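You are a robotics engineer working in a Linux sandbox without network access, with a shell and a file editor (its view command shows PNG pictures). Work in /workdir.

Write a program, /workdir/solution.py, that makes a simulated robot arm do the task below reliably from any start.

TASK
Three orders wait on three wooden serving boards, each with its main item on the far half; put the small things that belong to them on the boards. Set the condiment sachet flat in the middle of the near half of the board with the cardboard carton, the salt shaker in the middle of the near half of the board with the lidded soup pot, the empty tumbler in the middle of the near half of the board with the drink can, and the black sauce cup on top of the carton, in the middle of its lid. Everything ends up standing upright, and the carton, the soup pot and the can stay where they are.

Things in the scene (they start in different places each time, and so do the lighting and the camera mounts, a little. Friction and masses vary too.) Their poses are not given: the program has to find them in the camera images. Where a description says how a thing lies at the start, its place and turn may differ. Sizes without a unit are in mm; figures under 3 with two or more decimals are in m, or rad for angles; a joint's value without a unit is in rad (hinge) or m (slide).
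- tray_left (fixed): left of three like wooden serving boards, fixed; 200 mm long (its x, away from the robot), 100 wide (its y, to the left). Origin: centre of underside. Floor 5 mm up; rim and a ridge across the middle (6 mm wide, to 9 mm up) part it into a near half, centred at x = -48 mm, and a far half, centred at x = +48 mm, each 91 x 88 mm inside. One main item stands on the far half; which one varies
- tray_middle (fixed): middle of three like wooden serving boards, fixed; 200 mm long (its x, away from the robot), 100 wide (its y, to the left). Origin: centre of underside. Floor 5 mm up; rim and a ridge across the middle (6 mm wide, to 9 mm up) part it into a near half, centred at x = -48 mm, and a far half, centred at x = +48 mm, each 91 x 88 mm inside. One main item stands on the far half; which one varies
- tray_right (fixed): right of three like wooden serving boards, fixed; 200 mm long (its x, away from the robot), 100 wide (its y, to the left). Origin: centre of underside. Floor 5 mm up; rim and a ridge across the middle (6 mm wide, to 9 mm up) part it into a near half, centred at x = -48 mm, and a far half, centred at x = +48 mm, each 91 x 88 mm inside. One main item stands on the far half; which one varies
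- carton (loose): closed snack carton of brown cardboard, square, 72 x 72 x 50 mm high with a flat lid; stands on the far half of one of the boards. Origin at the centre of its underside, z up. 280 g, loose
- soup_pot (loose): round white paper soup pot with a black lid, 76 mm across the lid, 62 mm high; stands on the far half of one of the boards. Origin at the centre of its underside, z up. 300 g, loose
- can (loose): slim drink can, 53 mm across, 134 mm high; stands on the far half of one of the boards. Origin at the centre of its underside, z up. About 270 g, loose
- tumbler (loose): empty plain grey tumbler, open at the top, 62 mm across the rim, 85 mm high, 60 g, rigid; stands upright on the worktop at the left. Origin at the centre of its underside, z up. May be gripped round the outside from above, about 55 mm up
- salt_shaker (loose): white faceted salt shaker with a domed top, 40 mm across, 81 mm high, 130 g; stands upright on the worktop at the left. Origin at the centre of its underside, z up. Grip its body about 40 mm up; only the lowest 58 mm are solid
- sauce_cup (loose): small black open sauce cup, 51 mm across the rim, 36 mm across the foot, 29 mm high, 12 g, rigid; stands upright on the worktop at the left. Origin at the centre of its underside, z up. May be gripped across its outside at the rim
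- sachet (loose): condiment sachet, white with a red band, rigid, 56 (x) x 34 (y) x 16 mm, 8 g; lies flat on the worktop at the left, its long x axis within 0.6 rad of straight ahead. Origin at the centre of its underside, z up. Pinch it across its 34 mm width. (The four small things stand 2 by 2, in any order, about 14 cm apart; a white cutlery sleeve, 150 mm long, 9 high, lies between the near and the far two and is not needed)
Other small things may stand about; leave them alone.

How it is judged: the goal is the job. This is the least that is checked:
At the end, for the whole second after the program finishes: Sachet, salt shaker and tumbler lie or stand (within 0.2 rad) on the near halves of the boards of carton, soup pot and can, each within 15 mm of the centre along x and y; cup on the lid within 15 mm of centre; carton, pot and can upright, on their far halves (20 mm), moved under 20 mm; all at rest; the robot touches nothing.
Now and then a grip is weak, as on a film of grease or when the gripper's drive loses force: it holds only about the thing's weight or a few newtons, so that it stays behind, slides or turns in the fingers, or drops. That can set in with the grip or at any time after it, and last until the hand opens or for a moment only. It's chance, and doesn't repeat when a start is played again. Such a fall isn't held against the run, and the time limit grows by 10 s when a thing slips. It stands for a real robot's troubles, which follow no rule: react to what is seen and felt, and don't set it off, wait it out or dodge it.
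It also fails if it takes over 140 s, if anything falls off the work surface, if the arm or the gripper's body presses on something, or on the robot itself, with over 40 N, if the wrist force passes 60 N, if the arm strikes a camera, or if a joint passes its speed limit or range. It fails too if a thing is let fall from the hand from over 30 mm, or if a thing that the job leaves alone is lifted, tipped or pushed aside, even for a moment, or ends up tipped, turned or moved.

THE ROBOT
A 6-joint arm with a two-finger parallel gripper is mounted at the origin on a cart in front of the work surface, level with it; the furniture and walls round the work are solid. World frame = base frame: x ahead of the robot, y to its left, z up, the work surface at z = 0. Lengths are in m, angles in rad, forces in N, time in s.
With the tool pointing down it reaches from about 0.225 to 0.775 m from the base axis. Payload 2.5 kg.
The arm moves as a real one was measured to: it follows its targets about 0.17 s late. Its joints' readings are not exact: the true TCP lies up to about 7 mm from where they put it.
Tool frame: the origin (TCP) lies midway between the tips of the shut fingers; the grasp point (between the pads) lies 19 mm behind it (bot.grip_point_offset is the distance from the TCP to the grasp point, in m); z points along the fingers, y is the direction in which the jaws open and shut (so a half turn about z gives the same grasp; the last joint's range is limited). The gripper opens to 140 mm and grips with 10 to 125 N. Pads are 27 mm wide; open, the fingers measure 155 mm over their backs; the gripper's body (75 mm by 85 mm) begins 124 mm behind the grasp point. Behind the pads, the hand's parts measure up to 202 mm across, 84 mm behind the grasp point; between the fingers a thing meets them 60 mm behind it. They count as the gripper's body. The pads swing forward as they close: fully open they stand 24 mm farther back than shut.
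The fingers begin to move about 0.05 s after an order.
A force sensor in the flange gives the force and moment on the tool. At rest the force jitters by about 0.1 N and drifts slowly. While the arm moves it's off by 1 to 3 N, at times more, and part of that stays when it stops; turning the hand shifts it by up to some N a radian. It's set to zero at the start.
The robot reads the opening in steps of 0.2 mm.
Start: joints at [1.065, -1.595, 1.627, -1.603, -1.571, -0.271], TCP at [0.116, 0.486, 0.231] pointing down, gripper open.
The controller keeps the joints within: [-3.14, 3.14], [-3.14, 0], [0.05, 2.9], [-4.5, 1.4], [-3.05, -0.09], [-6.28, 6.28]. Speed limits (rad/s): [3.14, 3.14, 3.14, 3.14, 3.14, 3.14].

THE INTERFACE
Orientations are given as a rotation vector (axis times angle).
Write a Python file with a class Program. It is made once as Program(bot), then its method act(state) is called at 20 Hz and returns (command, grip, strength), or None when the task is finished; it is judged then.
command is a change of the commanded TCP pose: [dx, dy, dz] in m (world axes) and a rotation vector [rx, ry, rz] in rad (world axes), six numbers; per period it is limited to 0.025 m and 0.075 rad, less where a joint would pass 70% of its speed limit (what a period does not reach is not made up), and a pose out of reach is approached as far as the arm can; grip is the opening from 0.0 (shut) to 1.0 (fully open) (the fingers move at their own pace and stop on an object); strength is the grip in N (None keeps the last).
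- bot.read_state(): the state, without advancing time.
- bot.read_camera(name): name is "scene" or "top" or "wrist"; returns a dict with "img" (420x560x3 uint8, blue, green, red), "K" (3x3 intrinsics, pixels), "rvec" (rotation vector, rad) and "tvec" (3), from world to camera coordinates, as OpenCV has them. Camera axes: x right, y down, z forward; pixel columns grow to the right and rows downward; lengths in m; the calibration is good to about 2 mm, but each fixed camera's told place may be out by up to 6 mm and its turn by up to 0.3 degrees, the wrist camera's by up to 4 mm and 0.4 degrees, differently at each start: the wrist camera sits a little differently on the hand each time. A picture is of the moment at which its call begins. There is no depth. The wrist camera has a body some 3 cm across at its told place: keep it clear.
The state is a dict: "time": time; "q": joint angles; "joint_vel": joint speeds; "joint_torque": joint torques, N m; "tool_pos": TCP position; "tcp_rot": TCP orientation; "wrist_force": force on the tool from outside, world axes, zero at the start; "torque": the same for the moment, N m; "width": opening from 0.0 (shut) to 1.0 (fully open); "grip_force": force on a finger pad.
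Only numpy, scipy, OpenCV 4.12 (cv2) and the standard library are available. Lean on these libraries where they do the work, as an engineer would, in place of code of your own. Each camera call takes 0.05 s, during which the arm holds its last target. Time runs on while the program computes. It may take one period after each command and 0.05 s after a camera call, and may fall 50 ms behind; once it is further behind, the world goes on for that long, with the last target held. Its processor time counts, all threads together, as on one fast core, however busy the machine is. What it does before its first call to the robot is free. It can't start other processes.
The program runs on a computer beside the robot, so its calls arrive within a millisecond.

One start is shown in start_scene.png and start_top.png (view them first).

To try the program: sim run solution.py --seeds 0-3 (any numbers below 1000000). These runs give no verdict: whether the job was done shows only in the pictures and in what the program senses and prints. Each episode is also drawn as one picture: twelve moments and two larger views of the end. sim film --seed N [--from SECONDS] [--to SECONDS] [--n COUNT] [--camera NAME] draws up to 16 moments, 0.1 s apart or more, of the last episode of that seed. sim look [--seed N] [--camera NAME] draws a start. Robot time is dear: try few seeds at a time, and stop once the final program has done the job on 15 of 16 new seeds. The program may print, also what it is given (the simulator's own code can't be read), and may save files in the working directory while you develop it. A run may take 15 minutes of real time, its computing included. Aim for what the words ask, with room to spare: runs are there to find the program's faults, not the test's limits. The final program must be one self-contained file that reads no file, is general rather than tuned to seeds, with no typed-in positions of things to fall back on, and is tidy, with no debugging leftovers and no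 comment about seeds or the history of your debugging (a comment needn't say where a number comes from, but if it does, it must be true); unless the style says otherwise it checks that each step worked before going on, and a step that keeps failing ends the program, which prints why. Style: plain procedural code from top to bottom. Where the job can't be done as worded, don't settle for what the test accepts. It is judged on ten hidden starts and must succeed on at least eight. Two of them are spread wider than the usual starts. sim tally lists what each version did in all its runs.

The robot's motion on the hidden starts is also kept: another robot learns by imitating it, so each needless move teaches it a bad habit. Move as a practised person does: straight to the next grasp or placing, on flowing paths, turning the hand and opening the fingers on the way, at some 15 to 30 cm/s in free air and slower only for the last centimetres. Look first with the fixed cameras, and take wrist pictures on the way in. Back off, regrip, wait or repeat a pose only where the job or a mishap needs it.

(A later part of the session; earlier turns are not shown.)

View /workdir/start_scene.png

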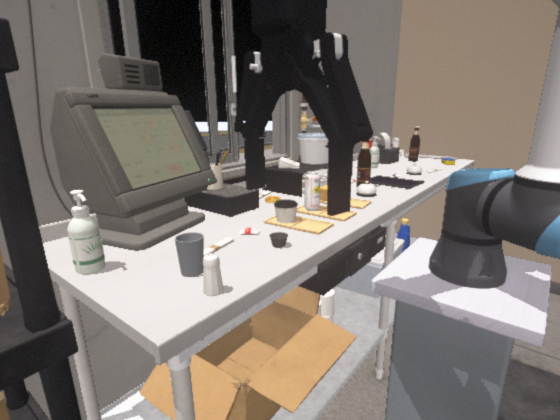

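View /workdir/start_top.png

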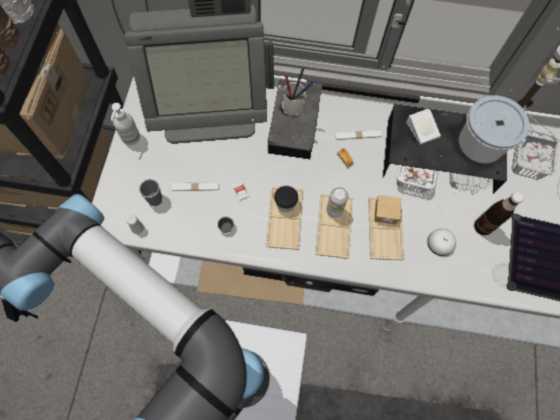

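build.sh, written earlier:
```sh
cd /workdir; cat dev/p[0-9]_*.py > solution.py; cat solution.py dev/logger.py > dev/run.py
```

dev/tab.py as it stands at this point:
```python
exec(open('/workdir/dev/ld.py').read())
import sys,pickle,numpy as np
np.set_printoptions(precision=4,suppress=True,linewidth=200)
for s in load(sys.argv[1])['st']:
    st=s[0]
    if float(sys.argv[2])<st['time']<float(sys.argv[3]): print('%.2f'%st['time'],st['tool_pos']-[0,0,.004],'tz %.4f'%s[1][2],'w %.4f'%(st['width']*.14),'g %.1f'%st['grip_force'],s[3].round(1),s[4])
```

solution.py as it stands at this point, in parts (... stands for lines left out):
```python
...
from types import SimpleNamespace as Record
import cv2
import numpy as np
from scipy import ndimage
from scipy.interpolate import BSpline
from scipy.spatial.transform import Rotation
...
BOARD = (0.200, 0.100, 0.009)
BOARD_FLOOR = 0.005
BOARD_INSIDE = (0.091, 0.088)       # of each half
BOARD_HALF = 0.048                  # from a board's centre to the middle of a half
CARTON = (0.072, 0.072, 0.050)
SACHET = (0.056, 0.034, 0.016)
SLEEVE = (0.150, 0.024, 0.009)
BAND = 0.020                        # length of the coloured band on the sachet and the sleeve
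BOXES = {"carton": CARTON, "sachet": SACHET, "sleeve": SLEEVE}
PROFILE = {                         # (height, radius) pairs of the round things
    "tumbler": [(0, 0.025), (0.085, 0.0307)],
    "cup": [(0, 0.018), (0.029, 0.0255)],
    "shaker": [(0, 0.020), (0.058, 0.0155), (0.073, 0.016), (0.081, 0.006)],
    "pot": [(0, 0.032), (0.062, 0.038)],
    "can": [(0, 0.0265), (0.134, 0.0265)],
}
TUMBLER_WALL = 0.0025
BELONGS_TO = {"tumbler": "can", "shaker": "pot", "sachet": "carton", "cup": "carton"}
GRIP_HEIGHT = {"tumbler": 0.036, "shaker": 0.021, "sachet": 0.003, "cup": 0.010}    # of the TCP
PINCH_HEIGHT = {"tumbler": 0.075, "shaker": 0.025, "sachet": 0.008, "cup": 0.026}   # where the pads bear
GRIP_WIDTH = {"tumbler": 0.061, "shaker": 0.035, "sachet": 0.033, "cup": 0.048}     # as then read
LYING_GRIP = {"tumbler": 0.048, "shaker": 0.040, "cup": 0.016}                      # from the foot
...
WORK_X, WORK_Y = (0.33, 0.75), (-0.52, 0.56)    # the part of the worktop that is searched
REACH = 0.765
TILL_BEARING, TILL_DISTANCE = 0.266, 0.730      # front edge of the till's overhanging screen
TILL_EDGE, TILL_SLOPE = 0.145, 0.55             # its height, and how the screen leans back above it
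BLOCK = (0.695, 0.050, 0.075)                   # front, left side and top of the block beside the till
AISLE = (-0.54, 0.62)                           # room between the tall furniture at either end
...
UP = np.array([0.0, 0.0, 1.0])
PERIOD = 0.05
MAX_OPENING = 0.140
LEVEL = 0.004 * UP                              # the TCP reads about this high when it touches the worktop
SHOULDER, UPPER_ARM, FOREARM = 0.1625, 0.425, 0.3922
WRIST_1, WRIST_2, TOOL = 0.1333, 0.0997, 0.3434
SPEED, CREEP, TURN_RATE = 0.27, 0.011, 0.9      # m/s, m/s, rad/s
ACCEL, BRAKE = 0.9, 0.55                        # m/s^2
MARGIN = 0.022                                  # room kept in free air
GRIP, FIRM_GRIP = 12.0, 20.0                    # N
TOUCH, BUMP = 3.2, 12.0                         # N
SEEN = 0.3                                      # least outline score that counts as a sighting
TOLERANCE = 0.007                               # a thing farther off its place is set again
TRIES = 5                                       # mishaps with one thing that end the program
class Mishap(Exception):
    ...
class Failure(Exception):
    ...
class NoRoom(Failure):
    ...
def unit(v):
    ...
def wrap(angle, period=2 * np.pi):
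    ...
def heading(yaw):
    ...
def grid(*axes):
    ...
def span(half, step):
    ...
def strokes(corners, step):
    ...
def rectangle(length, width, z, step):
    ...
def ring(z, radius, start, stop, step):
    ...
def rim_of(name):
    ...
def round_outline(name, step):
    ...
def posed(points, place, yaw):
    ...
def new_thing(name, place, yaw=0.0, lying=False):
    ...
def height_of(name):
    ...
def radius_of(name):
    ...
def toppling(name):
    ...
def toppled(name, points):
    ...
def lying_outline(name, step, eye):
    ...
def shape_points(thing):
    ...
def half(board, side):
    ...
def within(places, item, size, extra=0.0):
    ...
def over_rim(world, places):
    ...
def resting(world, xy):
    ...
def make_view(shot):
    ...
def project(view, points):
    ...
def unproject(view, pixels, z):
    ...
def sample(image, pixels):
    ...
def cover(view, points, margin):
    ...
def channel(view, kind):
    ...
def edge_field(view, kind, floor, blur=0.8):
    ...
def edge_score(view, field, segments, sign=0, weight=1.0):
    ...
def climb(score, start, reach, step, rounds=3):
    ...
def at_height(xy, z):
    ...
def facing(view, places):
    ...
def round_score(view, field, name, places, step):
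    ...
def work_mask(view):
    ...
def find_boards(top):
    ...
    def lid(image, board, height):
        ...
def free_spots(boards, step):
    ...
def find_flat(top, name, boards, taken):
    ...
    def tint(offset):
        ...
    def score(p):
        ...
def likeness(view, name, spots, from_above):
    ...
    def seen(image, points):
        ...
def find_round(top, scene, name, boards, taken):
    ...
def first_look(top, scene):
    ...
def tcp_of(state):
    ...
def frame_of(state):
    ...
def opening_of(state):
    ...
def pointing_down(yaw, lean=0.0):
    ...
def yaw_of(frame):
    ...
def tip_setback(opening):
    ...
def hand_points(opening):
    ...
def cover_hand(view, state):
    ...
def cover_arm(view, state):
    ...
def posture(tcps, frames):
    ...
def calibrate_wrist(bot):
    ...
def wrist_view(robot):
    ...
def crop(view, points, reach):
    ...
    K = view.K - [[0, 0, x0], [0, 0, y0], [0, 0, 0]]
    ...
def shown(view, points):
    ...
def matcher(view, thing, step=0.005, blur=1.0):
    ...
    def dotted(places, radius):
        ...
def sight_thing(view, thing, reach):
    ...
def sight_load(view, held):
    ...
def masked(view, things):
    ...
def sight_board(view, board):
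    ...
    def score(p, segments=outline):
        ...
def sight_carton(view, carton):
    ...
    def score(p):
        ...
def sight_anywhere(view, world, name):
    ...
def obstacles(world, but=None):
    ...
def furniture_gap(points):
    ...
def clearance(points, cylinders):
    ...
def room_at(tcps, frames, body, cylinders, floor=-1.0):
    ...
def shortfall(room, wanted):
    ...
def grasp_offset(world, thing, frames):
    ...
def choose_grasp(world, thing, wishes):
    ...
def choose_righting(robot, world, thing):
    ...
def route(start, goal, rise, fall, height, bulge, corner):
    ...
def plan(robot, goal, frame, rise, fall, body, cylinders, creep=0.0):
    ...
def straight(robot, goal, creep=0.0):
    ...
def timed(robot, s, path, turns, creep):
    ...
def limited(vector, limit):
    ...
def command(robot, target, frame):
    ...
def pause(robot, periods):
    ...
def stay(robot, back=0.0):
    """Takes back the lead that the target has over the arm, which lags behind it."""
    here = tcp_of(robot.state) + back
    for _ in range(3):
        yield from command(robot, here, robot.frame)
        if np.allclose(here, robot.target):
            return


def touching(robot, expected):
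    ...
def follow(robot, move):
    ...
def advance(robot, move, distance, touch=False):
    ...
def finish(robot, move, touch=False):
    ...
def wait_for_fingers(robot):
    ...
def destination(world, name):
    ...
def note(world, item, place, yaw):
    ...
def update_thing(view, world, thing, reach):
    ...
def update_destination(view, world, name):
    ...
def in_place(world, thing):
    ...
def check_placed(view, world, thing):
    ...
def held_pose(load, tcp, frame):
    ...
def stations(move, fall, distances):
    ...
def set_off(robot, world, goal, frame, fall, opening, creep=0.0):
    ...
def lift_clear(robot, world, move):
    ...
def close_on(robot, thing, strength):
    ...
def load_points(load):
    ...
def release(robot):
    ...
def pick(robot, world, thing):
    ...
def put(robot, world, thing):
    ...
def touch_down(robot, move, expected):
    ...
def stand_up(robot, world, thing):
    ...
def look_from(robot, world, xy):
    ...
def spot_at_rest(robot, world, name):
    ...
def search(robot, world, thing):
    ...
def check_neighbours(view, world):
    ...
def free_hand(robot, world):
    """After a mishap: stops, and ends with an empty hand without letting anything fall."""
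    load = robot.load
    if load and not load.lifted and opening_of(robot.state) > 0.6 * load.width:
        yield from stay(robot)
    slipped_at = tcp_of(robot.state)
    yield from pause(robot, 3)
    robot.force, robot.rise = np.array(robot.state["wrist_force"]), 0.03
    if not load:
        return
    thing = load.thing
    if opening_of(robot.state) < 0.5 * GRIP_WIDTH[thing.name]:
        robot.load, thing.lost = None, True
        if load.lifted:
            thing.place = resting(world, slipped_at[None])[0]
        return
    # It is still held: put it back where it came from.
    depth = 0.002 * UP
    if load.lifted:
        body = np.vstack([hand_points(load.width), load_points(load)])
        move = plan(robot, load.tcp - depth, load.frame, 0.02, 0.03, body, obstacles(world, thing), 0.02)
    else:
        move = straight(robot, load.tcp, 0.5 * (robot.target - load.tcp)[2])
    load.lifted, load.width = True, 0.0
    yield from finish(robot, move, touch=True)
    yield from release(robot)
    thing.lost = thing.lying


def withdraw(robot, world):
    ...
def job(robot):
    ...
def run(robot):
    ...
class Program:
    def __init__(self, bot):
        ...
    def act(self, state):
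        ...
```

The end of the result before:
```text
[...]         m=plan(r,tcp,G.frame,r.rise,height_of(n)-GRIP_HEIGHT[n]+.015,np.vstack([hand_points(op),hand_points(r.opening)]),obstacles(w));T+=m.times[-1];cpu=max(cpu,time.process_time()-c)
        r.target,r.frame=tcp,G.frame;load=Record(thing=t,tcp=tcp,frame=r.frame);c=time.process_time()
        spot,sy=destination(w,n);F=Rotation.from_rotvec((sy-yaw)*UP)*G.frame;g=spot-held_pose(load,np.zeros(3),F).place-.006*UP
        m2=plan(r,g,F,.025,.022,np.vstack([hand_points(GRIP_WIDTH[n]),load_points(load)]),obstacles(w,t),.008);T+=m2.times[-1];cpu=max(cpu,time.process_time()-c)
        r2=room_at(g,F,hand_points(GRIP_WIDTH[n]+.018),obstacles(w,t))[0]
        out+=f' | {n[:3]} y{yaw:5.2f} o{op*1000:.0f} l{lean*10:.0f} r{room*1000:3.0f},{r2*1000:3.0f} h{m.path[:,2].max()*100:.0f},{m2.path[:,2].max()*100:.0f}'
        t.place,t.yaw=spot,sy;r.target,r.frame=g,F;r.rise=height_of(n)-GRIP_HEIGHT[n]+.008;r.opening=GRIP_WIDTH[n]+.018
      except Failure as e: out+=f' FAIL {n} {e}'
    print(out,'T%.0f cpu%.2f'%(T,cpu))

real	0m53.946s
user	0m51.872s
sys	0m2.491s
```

```bash
cd /workdir && python3 dev/dry.py 2>&1 | grep -c -E "FAIL|Trace"
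(cat dev/run.py dev/hook.py; echo "_DROP={'sachet'}; _r.uniform=lambda a,b: 0.55") > dev/run_drop.py
sim run dev/run_drop.py --seeds 61-62 2>&1 | tail -40
(cat dev/run.py dev/hook.py; echo "_DROP={'tumbler','shaker'}") > dev/run_drop2.py
sim run dev/run_drop2.py --seeds 63-64 2>&1 | tail -40; sim tally | tail -3
```

```text
0
seed 61: ran (36.5 s, 0.65 s of it while the program computed)
  peaks (forces smoothed over 0.04 s; joint_speed as a share of its limit): {'wrist_N': 21.09, 'joint_speed': 0.28}
  printed:
    [19.6] DROP sachet [0.388 0.153 0.125]
    [19.9] Mishap: the sachet slipped out of the fingers.
    [35.2] Done: all four things were seen standing in their places.
    log /workdir/data/run_9995350901.pkl ['tumbler 0.6mm', 'shaker 0.5mm', 'shaker 1.0mm', 'sachet 0.6mm', 'cup 0.9mm'] minscore {'shaker': 0.48, 'tumbler': 0.48, 'sachet': 0.54, 'cup': 0.45} slide [1, 1, 1, 1, 1, 1, 1, 1, 1, 1, 0, 0, 0, 0, 0, 0, 0, 0, 1, 1, 1, 1, 1, 1] mingrip 0.0
seed 62: ran (33.21 s, 0.51 s of it while the program computed)
  peaks (forces smoothed over 0.04 s; joint_speed as a share of its limit): {'wrist_N': 23.86, 'joint_speed': 0.39}
  printed:
    [17.7] DROP sachet [0.461 0.206 0.124]
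    [18.0] Mishap: the sachet slipped out of the fingers.
    [31.9] Done: all four things were seen standing in their places.
    log /workdir/data/run_9993581974.pkl ['tumbler 1.2mm', 'shaker 1.4mm', 'shaker 1.8mm', 'sachet 1.0mm', 'cup 0.6mm'] minscore {'shaker': 0.41, 'tumbler': 0.5, 'sachet': 0.58, 'cup': 0.42} slide [1, 1, 1, 1, 1, 1, 0, -1, -2, 3, 1, 0, 0, 0, 0, 0, 0, 0, 1, 1, 1, 1, 1, 1] mingrip 0.0
seed 61 drawn, picture: /workdir/pics/film_88_61.png
seed 62 drawn, picture: /workdir/pics/film_88_62.png
2 run
seed 63: ran (34.43 s, 1.23 s of it while the program computed)
  peaks (forces smoothed over 0.04 s; joint_speed as a share of its limit): {'wrist_N': 35.23, 'joint_speed': 0.29}
  printed:
    [4.7] DROP shaker [0.443 0.375 0.077]
    [5.0] Mishap: the shaker slipped out of the fingers.
    [18.1] DROP tumbler [0.431 0.058 0.116]
    [18.5] Mishap: the tumbler slipped out of the fingers.
    [33.1] Stopped: the tumbler lies where the hand cannot get at it.
    log /workdir/data/run_93271531.pkl ['shaker 1.9mm', 'sachet 3.1mm'] minscore {'cup': 0.44, 'sachet': 0.51, 'shaker': 0.38, 'tumbler': 0.41} slide [0, 1, 1, 0, 1, 1, 1, 0, 0, 0, 0, 0, 0, 0, 0, 0, 0, 1, 1, 1, 1, 1] mingrip 0.0
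seed 64: ran (59.9 s, 1.55 s of it while the program computed)
  peaks (forces smoothed over 0.04 s; joint_speed as a share of its limit): {'wrist_N': 10.14, 'joint_speed': 0.53}
  printed:
    [4.8] DROP shaker [0.469 0.329 0.079]
    [5.1] Mishap: the shaker slipped out of the fingers.
    [28.1] DROP tumbler [0.535 0.313 0.094]
    [28.4] Mishap: the tumbler slipped out of the fingers.
    [58.6] Done: all four things were seen standing in their places.
    log /workdir/data/run_108246934.pkl ['shaker 0.5mm', 'tumbler 0.9mm', 'sachet 0.5mm', 'cup 0.5mm'] minscore {'shaker': 0.34, 'cup': 0.49, 'sachet': 0.56, 'tumbler': 0.42} slide [1, 0, 1, 0, 2, 2, 2, 0, 0, 0, 0, 0, 0, 0, 0, 0, 0, 1, 1, 1, 1, 1] mingrip 0.0
seed 63 drawn, picture: /workdir/pics/film_90_63.png
seed 64 drawn, picture: /workdir/pics/film_90_64.png
2 run
version 12, dev/run_drop.py: 2 runs, on seeds 61-62; peak wrist force 24 N, highest fall 90 mm, largest shift of a thing to be left alone 0 mm
version 13, dev/run_drop2.py: 2 runs, on seeds 63-64; peak wrist force 35 N, highest fall 69 mm, largest shift of a thing to be left alone 35 mm
The program as it stands hasn't run.
```

View /workdir/pics/film_90_63.png

View /workdir/pics/film_90_64.png

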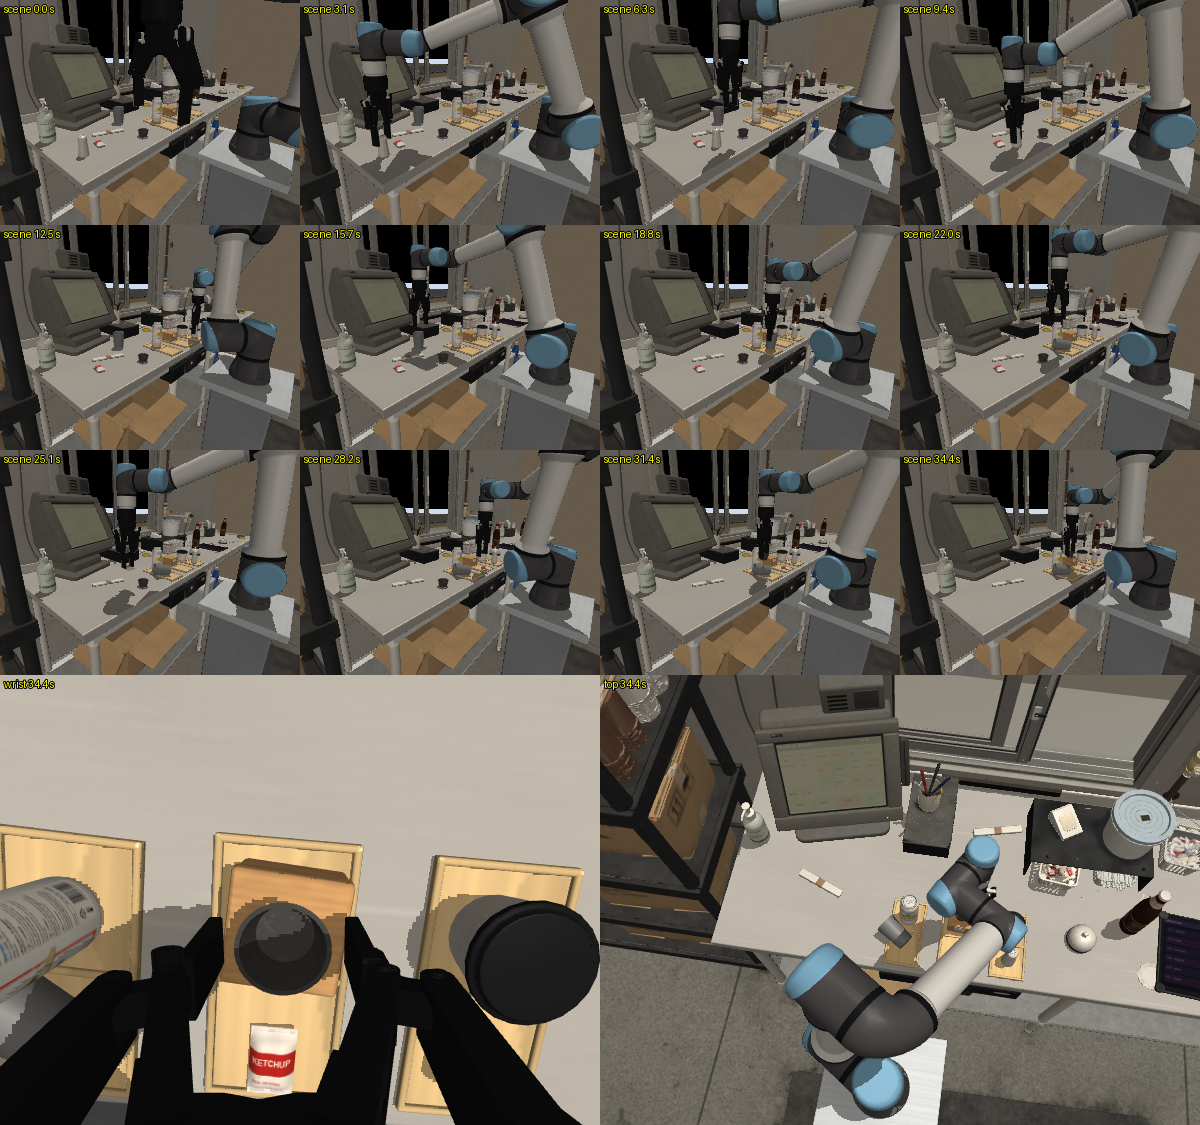

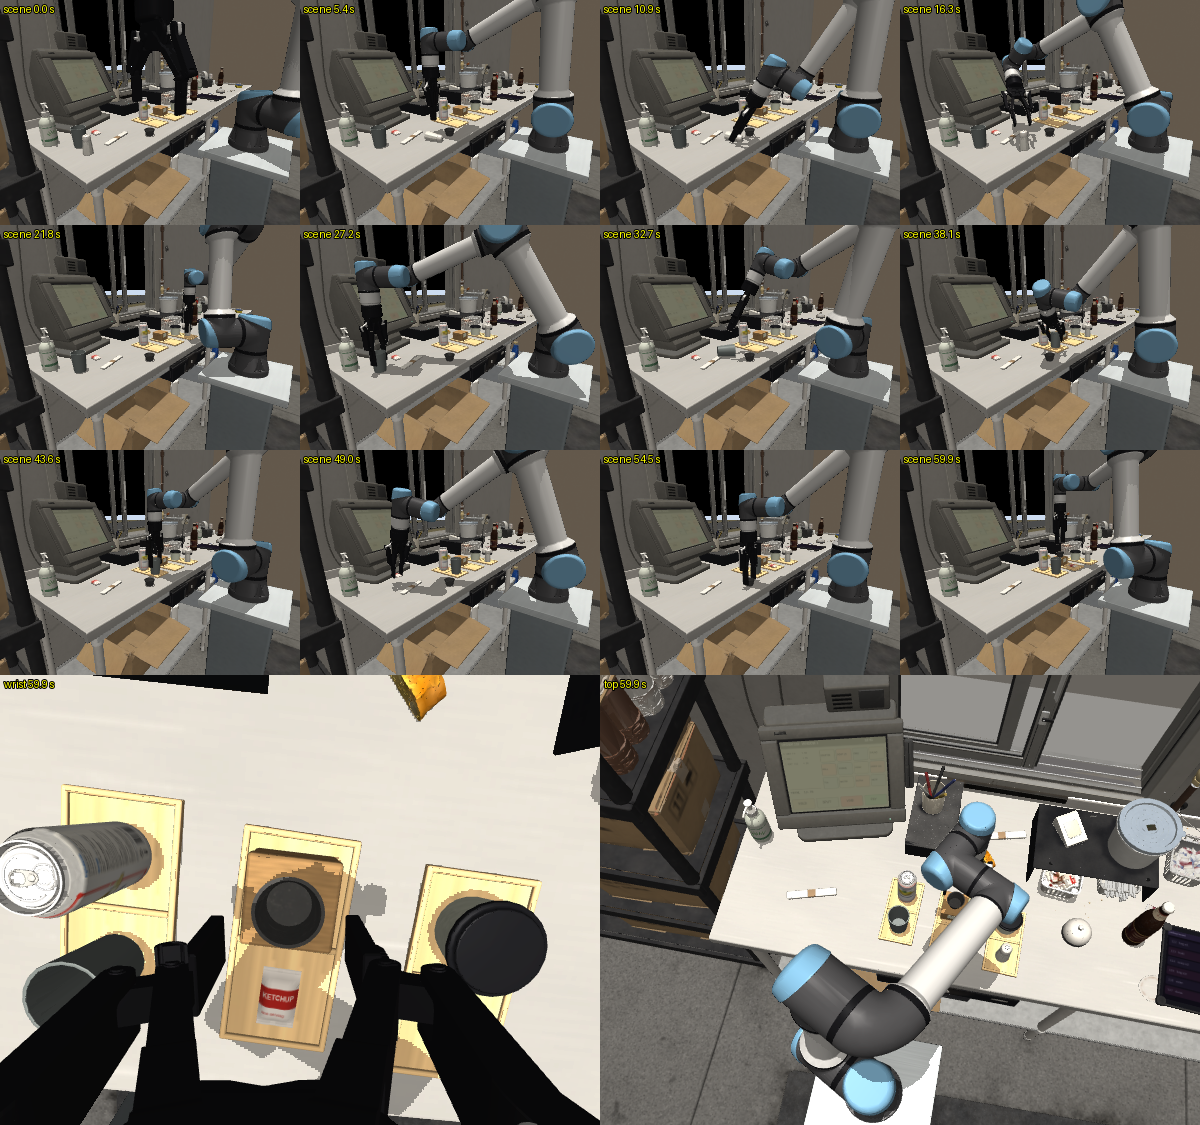

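```bash
cd /workdir && cat > dev/peaks.py <<'E'
exec(open('/workdir/dev/ld.py').read())
import sys,numpy as np
np.set_printoptions(precision=3,suppress=True,linewidth=200)
for f in sys.argv[1:]:
    print(f);last=-9
    S=load(f)['st'];F=np.array([np.linalg.norm(s[0]['wrist_force']) for s in S])
    for i,s in enumerate(S):
        st=s[0]
        if F[i]>9 and F[i]==F[max(0,i-8):i+8].max(): print('  %.2f'%st['time'],np.array(st['tool_pos'])-[0,0,.004],'w %.4f'%(st['width']*.14),np.array(st['wrist_force']).round(1),s[4])
E
python3 dev/peaks.py data/run_93271531.pkl data/run_9995350901.pkl data/run_9993581974.pkl
```

```text
data/run_93271531.pkl
  12.78 [ 0.401 -0.306  0.028] w 0.0345 [-3.8  3.3 17.2] False
  18.73 [0.396 0.001 0.057] w 0.0070 [ 1.4 15.8 32. ] False
  27.33 [ 0.385 -0.155  0.012] w 0.0328 [ 2.7 -0.7 11.6] False
  32.98 [ 0.499 -0.157  0.066] w 0.0486 [-3.4  2.3 13.9] False
data/run_9995350901.pkl
  8.00 [ 0.413 -0.388  0.041] w 0.0617 [-0.7  2.3 16.2] False
  15.95 [ 0.404 -0.076  0.024] w 0.0351 [-9.7  1.1 26.1] False
  18.70 [0.383 0.214 0.003] w 0.0333 [-2.9 -4.2  9.7] False
  23.30 [0.394 0.091 0.003] w 0.0333 [-4.2 -2.9  9.9] False
  26.30 [ 0.414 -0.233  0.008] w 0.0333 [-6.6  1.7 23.3] False
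  34.20 [ 0.507 -0.224  0.065] w 0.0487 [-1.8  0.  10.5] False
data/run_9993581974.pkl
  6.91 [ 0.397 -0.208  0.041] w 0.0614 [ 0.4  8.4 19.2] False
  14.06 [0.411 0.104 0.024] w 0.0351 [-8.1  3.3 26.7] False
  16.76 [0.47  0.246 0.003] w 0.0333 [-2.8 -0.2  9.6] False
  21.31 [0.461 0.191 0.011] w 0.0330 [-1.3  2.1 10.5] False
  24.31 [ 0.396 -0.053  0.015] w 0.0330 [-3.2  5.1 20.2] False
  30.91 [ 0.493 -0.055  0.065] w 0.0487 [-2.4  4.6 13.2] False
```

```bash
cd /workdir && python3 - <<'E'
exec(open('/workdir/dev/ed.py').read())
sub(P4,"""    slipped_at = tcp_of(robot.state)
    yield from pause(robot, 3)
""","""    here = tcp_of(robot.state)
    no_lower = robot.target + shortfall(robot.target[2], here[2]) * UP
    for _ in range(3):
        yield from command(robot, no_lower, robot.frame)
""")
sub(P4,"resting(world, slipped_at[None])","resting(world, here[None])")
E
sh dev/build.sh; grep -n -A32 "^def free_hand" solution.py; md5sum solution.py; sim run solution.py --seeds 300-303 2>&1 | tail -40
```

```text
1305:def free_hand(robot, world):
1306-    """After a mishap: stops, and ends with an empty hand without letting anything fall."""
1307-    load = robot.load
1308-    if load and not load.lifted and opening_of(robot.state) > 0.6 * load.width:
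1309-        yield from stay(robot)
1310-    here = tcp_of(robot.state)
1311-    no_lower = robot.target + shortfall(robot.target[2], here[2]) * UP
1312-    for _ in range(3):
1313-        yield from command(robot, no_lower, robot.frame)
1314-    robot.force, robot.rise = np.array(robot.state["wrist_force"]), 0.03
1315-    if not load:
1316-        return
1317-    thing = load.thing
1318-    if opening_of(robot.state) < 0.5 * GRIP_WIDTH[thing.name]:
1319-        robot.load, thing.lost = None, True
1320-        if load.lifted:
1321-            thing.place = resting(world, here[None])[0]
1322-        return
1323-    # It is still held: put it back where it came from.
1324-    depth = 0.002 * UP
1325-    if load.lifted:
1326-        body = np.vstack([hand_points(load.width), load_points(load)])
1327-        move = plan(robot, load.tcp - depth, load.frame, 0.02, 0.03, body, obstacles(world, thing), 0.02)
1328-    else:
1329-        move = straight(robot, load.tcp, 0.5 * (robot.target - load.tcp)[2])
1330-    load.lifted, load.width = True, 0.0
1331-    yield from finish(robot, move, touch=True)
1332-    yield from release(robot)
1333-    thing.lost = thing.lying
1334-
1335-
1336-def withdraw(robot, world):
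1337-    move = straight(robot, robot.target + (robot.rise + 0.045) * UP)
e1279f292ec0aebdfeab15087dc4c3d4  solution.py
seed 300: ran (29.63 s, 0.68 s of it while the program computed)
  peaks (forces smoothed over 0.04 s; joint_speed as a share of its limit): {'wrist_N': 13.45, 'joint_speed': 0.45}
  printed:
    Done: all four things were seen standing in their places.
seed 301: ran (32.27 s, 0.68 s of it while the program computed)
  peaks (forces smoothed over 0.04 s; joint_speed as a share of its limit): {'wrist_N': 15.02, 'joint_speed': 0.24}
  printed:
    Mishap: the grip on the shaker gives way.
    Done: all four things were seen standing in their places.
seed 302: ran (31.22 s, 0.72 s of it while the program computed)
  peaks (forces smoothed over 0.04 s; joint_speed as a share of its limit): {'wrist_N': 23.49, 'joint_speed': 0.42}
  printed:
    Done: all four things were seen standing in their places.
seed 303: ran (29.97 s, 0.62 s of it while the program computed)
  peaks (forces smoothed over 0.04 s; joint_speed as a share of its limit): {'wrist_N': 12.77, 'joint_speed': 0.42}
  printed:
    Done: all four things were seen standing in their places.
seed 300 drawn, picture: /workdir/pics/film_94_300.png
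seed 301 drawn, picture: /workdir/pics/film_94_301.png
seed 302 drawn, picture: /workdir/pics/film_94_302.png
seed 303 drawn, picture: /workdir/pics/film_94_303.png
4 run
```

```bash
cd /workdir && cat > dev/ends.py <<'E'
import sys,glob,cv2,os,numpy as np
ims=[]
for s in sys.argv[1:]:
    f=max(glob.glob(f'pics/film_*_{s}.png'),key=os.path.getmtime);im=cv2.imread(f)[675:]
    im=np.hstack([im[:,:600],cv2.resize(im[130:355,680:1080],None,fx=2,fy=2,interpolation=cv2.INTER_CUBIC)[:,:800]]);im=cv2.resize(im,None,fx=.7,fy=.7,interpolation=cv2.INTER_AREA)
    cv2.putText(im,s,(330,25),0,.8,(0,0,255),2);ims.append(im)
cv2.imwrite('m.png',np.vstack([np.hstack(ims[i:i+2]) for i in range(0,len(ims),2)]))
E
sim run solution.py --seeds 304-307 2>&1 | grep -v drawn; python3 dev/ends.py 300 301 302 303 304 305 306 307; sim tally | tail -2
```

View /workdir/m.png

```text
seed 304: ran (31.35 s, 0.8 s of it while the program computed)
  peaks (forces smoothed over 0.04 s; joint_speed as a share of its limit): {'wrist_N': 14.37, 'joint_speed': 0.46}
  printed:
    Mishap: the grip on the cup gives way.
    Done: all four things were seen standing in their places.
seed 305: ran (30.13 s, 0.63 s of it while the program computed)
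  peaks (forces smoothed over 0.04 s; joint_speed as a share of its limit): {'wrist_N': 12.22, 'joint_speed': 0.35}
  printed:
    Done: all four things were seen standing in their places.
seed 306: ran (30.22 s, 0.62 s of it while the program computed)
  peaks (forces smoothed over 0.04 s; joint_speed as a share of its limit): {'wrist_N': 15.28, 'joint_speed': 0.36}
  printed:
    Mishap: the grip on the shaker gives way.
    Done: all four things were seen standing in their places.
seed 307: ran (27.32 s, 0.52 s of it while the program computed)
  peaks (forces smoothed over 0.04 s; joint_speed as a share of its limit): {'wrist_N': 18.3, 'joint_speed': 0.25}
  printed:
    Done: all four things were seen standing in their places.
4 run
version 13, dev/run_drop2.py: 2 runs, on seeds 63-64; peak wrist force 35 N, highest fall 69 mm, largest shift of a thing to be left alone 35 mm
version 14, solution.py as it stands: 8 runs, on seeds 300-307; peak wrist force 24 N, highest fall 0 mm, largest shift of a thing to be left alone 0 mm
```

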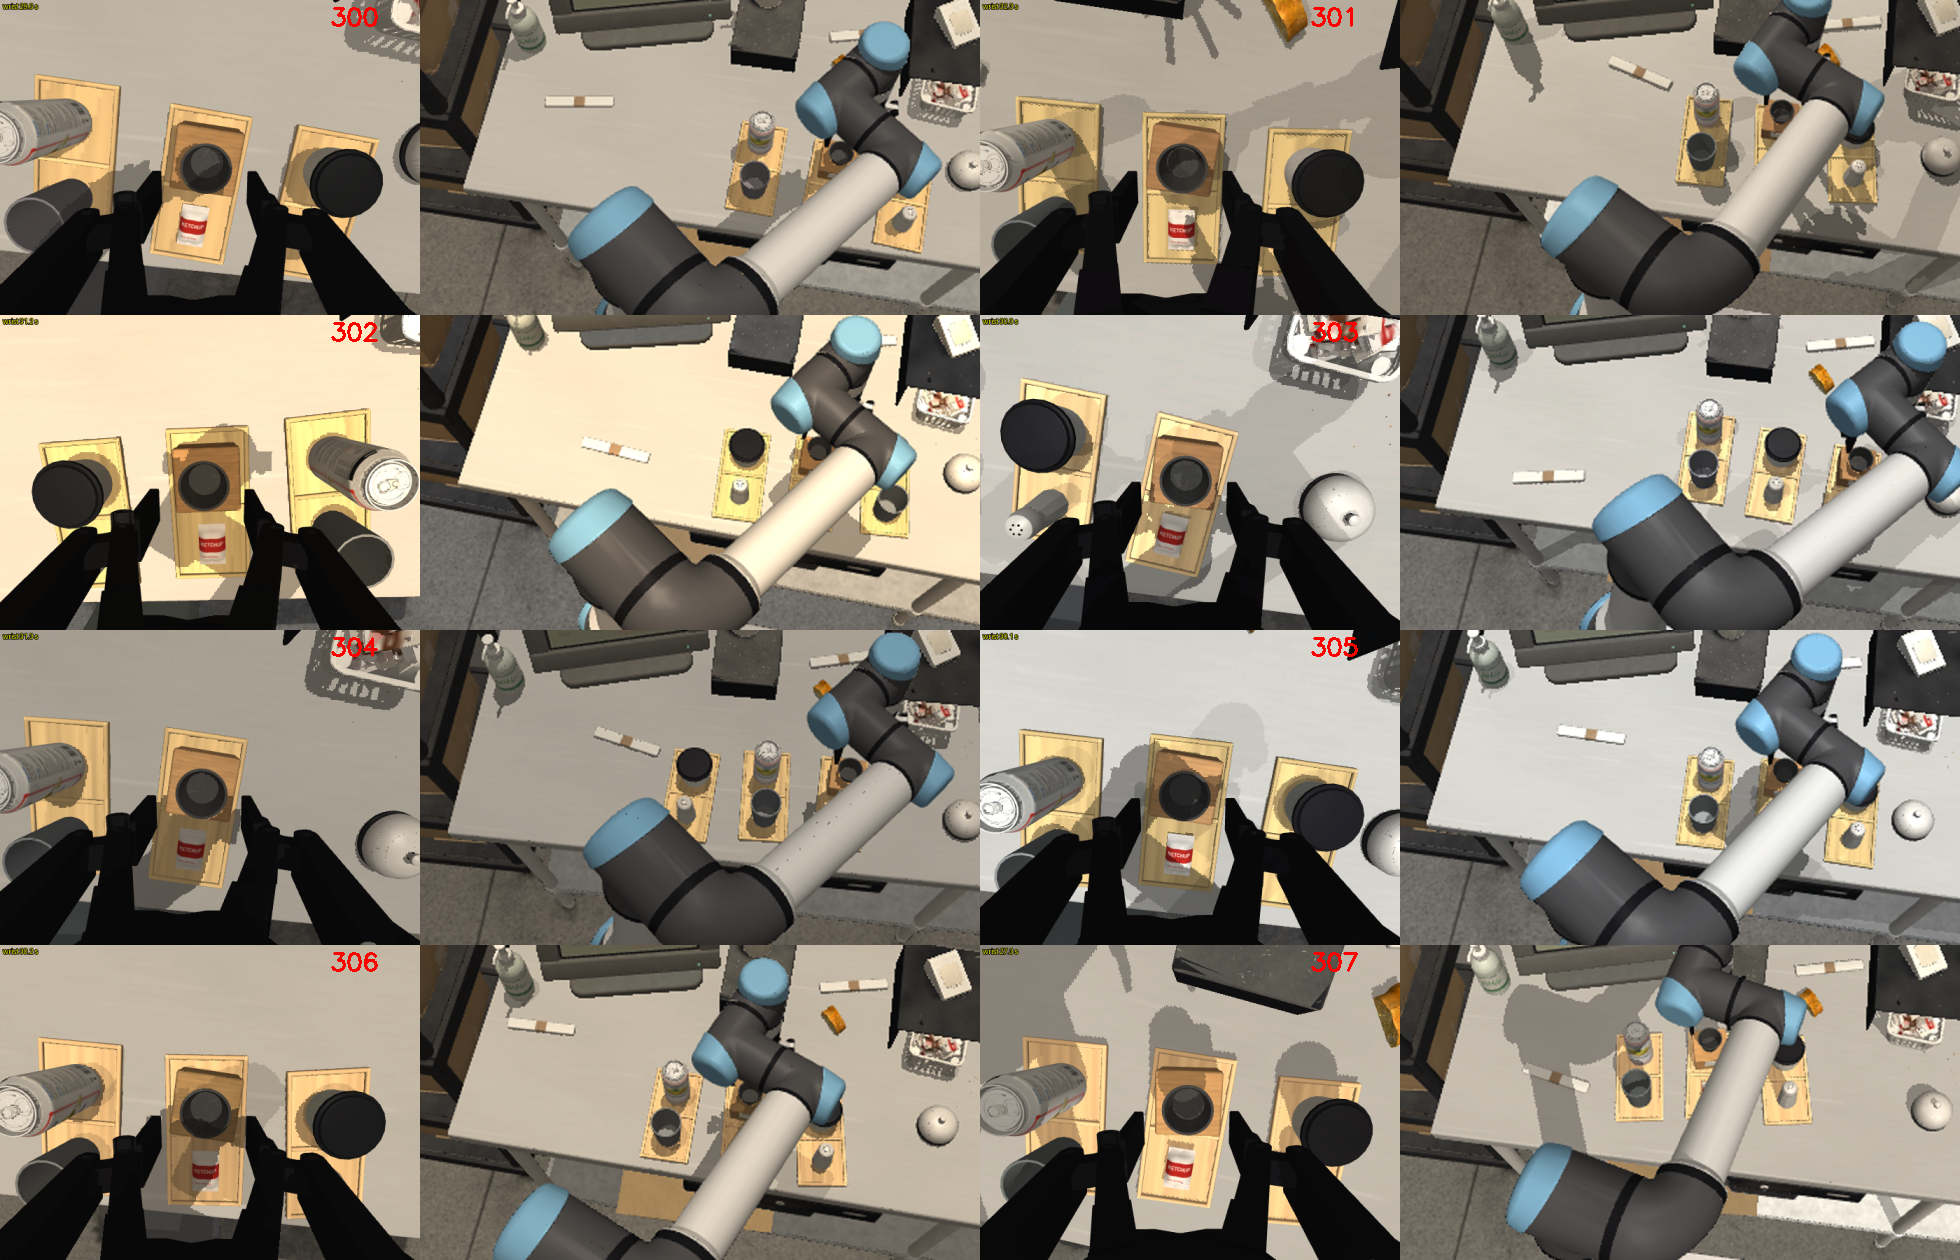

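```bash
cd /workdir && sim run solution.py --seeds 308-311 2>&1 | grep -v drawn; sim run solution.py --seeds 312-315 2>&1 | grep -v drawn; python3 dev/ends.py 308 309 310 311 312 313 314 315; sim tally | tail -1; md5sum solution.py
```

View /workdir/m.png

```text
seed 308: ran (28.07 s, 0.78 s of it while the program computed)
  peaks (forces smoothed over 0.04 s; joint_speed as a share of its limit): {'wrist_N': 13.71, 'joint_speed': 0.39}
  printed:
    Done: all four things were seen standing in their places.
seed 309: ran (33.77 s, 0.97 s of it while the program computed)
  peaks (forces smoothed over 0.04 s; joint_speed as a share of its limit): {'wrist_N': 11.33, 'joint_speed': 0.34}
  printed:
    Done: all four things were seen standing in their places.
seed 310: ran (29.77 s, 0.67 s of it while the program computed)
  peaks (forces smoothed over 0.04 s; joint_speed as a share of its limit): {'wrist_N': 11.29, 'joint_speed': 0.29}
  printed:
    Done: all four things were seen standing in their places.
seed 311: ran (32.81 s, 0.86 s of it while the program computed)
  peaks (forces smoothed over 0.04 s; joint_speed as a share of its limit): {'wrist_N': 13.75, 'joint_speed': 0.23}
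  printed:
    Done: all four things were seen standing in their places.
4 run
seed 312: ran (31.89 s, 1.24 s of it while the program computed)
  peaks (forces smoothed over 0.04 s; joint_speed as a share of its limit): {'wrist_N': 12.35, 'joint_speed': 0.25}
  printed:
    Done: all four things were seen standing in their places.
seed 313: ran (32.93 s, 0.83 s of it while the program computed)
  peaks (forces smoothed over 0.04 s; joint_speed as a share of its limit): {'wrist_N': 12.92, 'joint_speed': 0.45}
  printed:
    Mishap: the grip on the cup gives way.
    Done: all four things were seen standing in their places.
seed 314: ran (27.65 s, 0.75 s of it while the program computed)
  peaks (forces smoothed over 0.04 s; joint_speed as a share of its limit): {'wrist_N': 22.63, 'joint_speed': 0.24}
  printed:
    Done: all four things were seen standing in their places.
seed 315: ran (30.17 s, 0.72 s of it while the program computed)
  peaks (forces smoothed over 0.04 s; joint_speed as a share of its limit): {'wrist_N': 16.11, 'joint_speed': 0.24}
  printed:
    Done: all four things were seen standing in their places.
4 run
version 14, solution.py as it stands: 16 runs, on seeds 300-315; peak wrist force 24 N, highest fall 0 mm, largest shift of a thing to be left alone 0 mm
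e1279f292ec0aebdfeab15087dc4c3d4  solution.py
```

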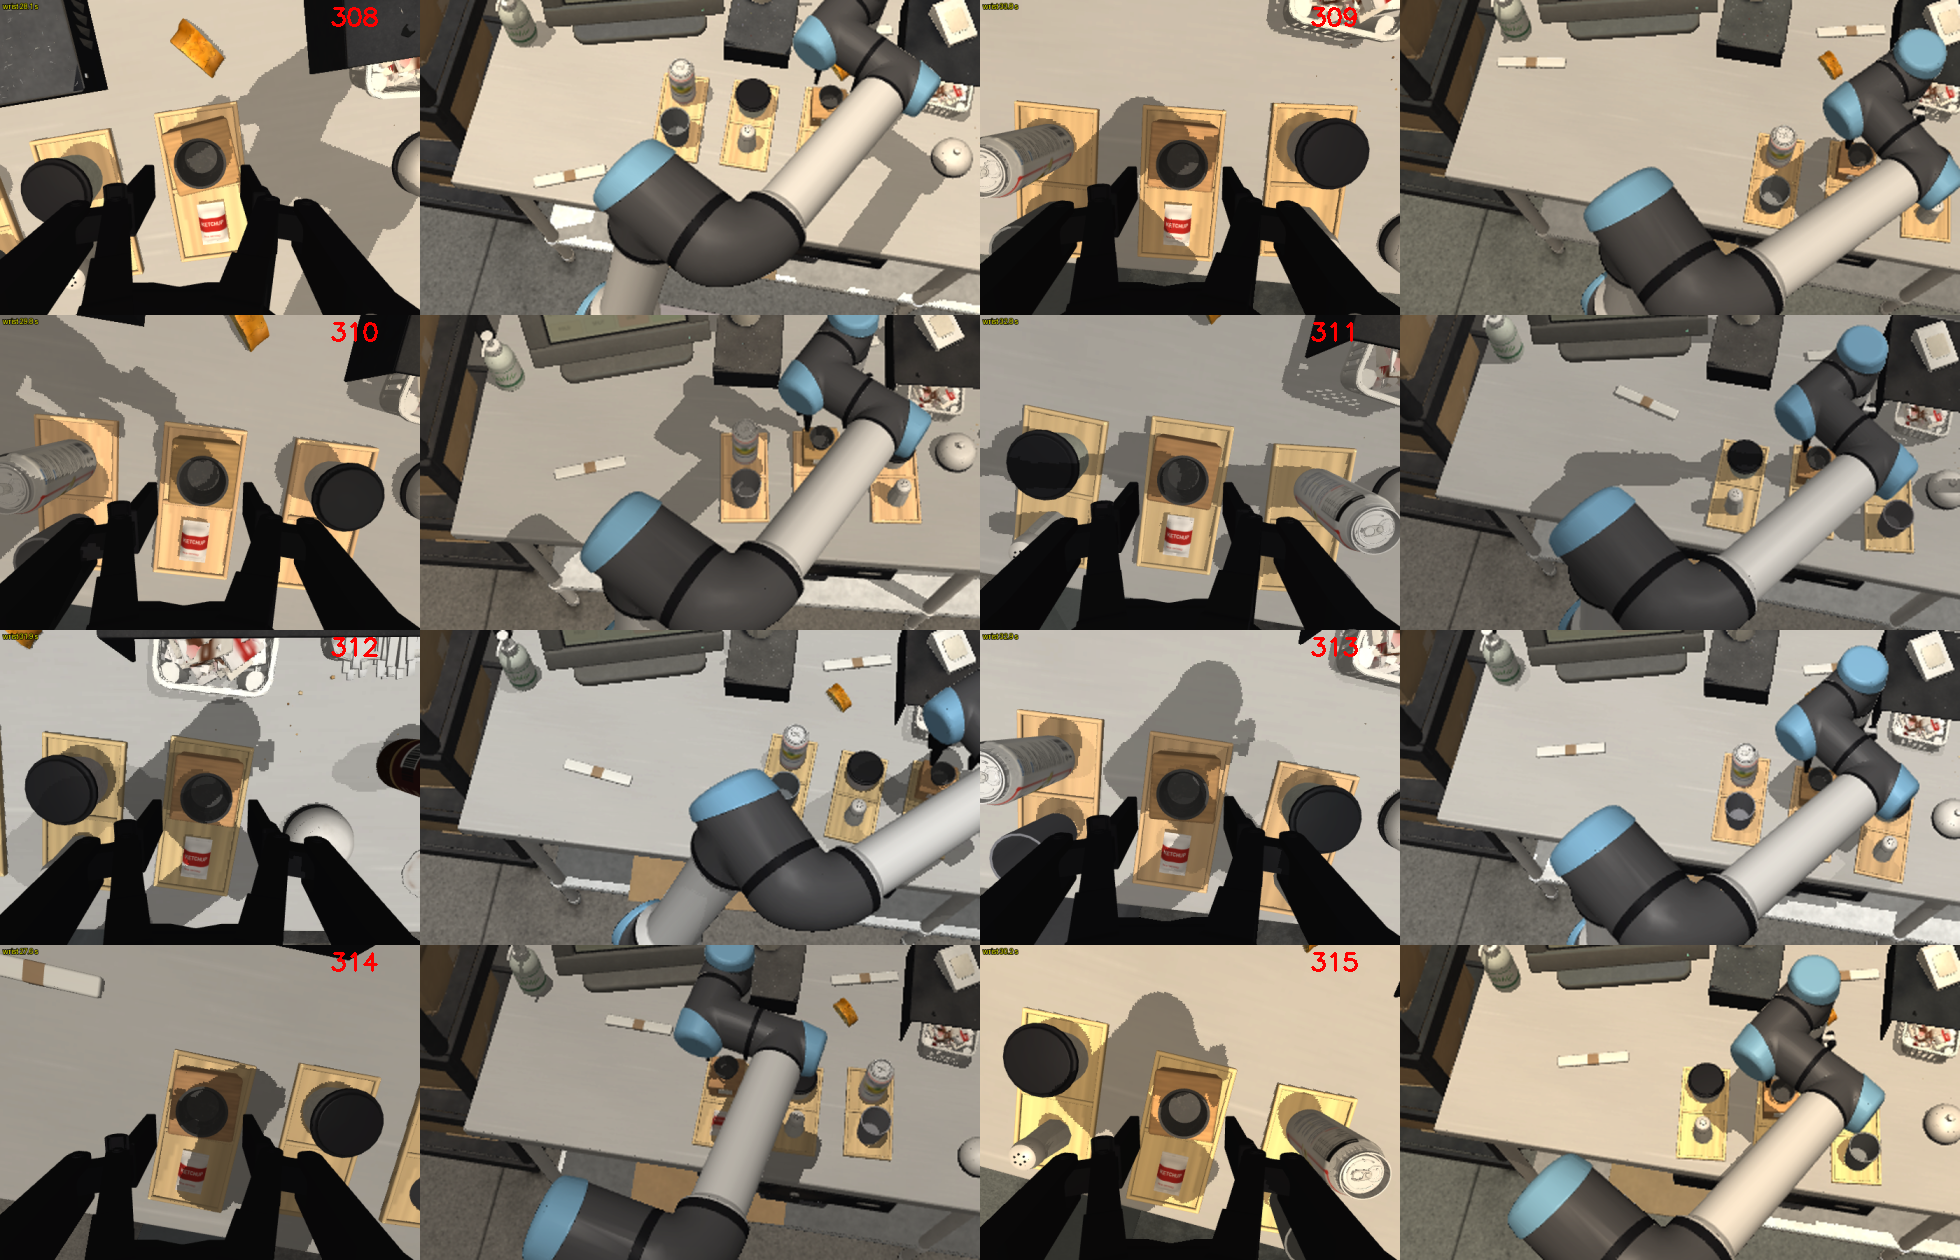

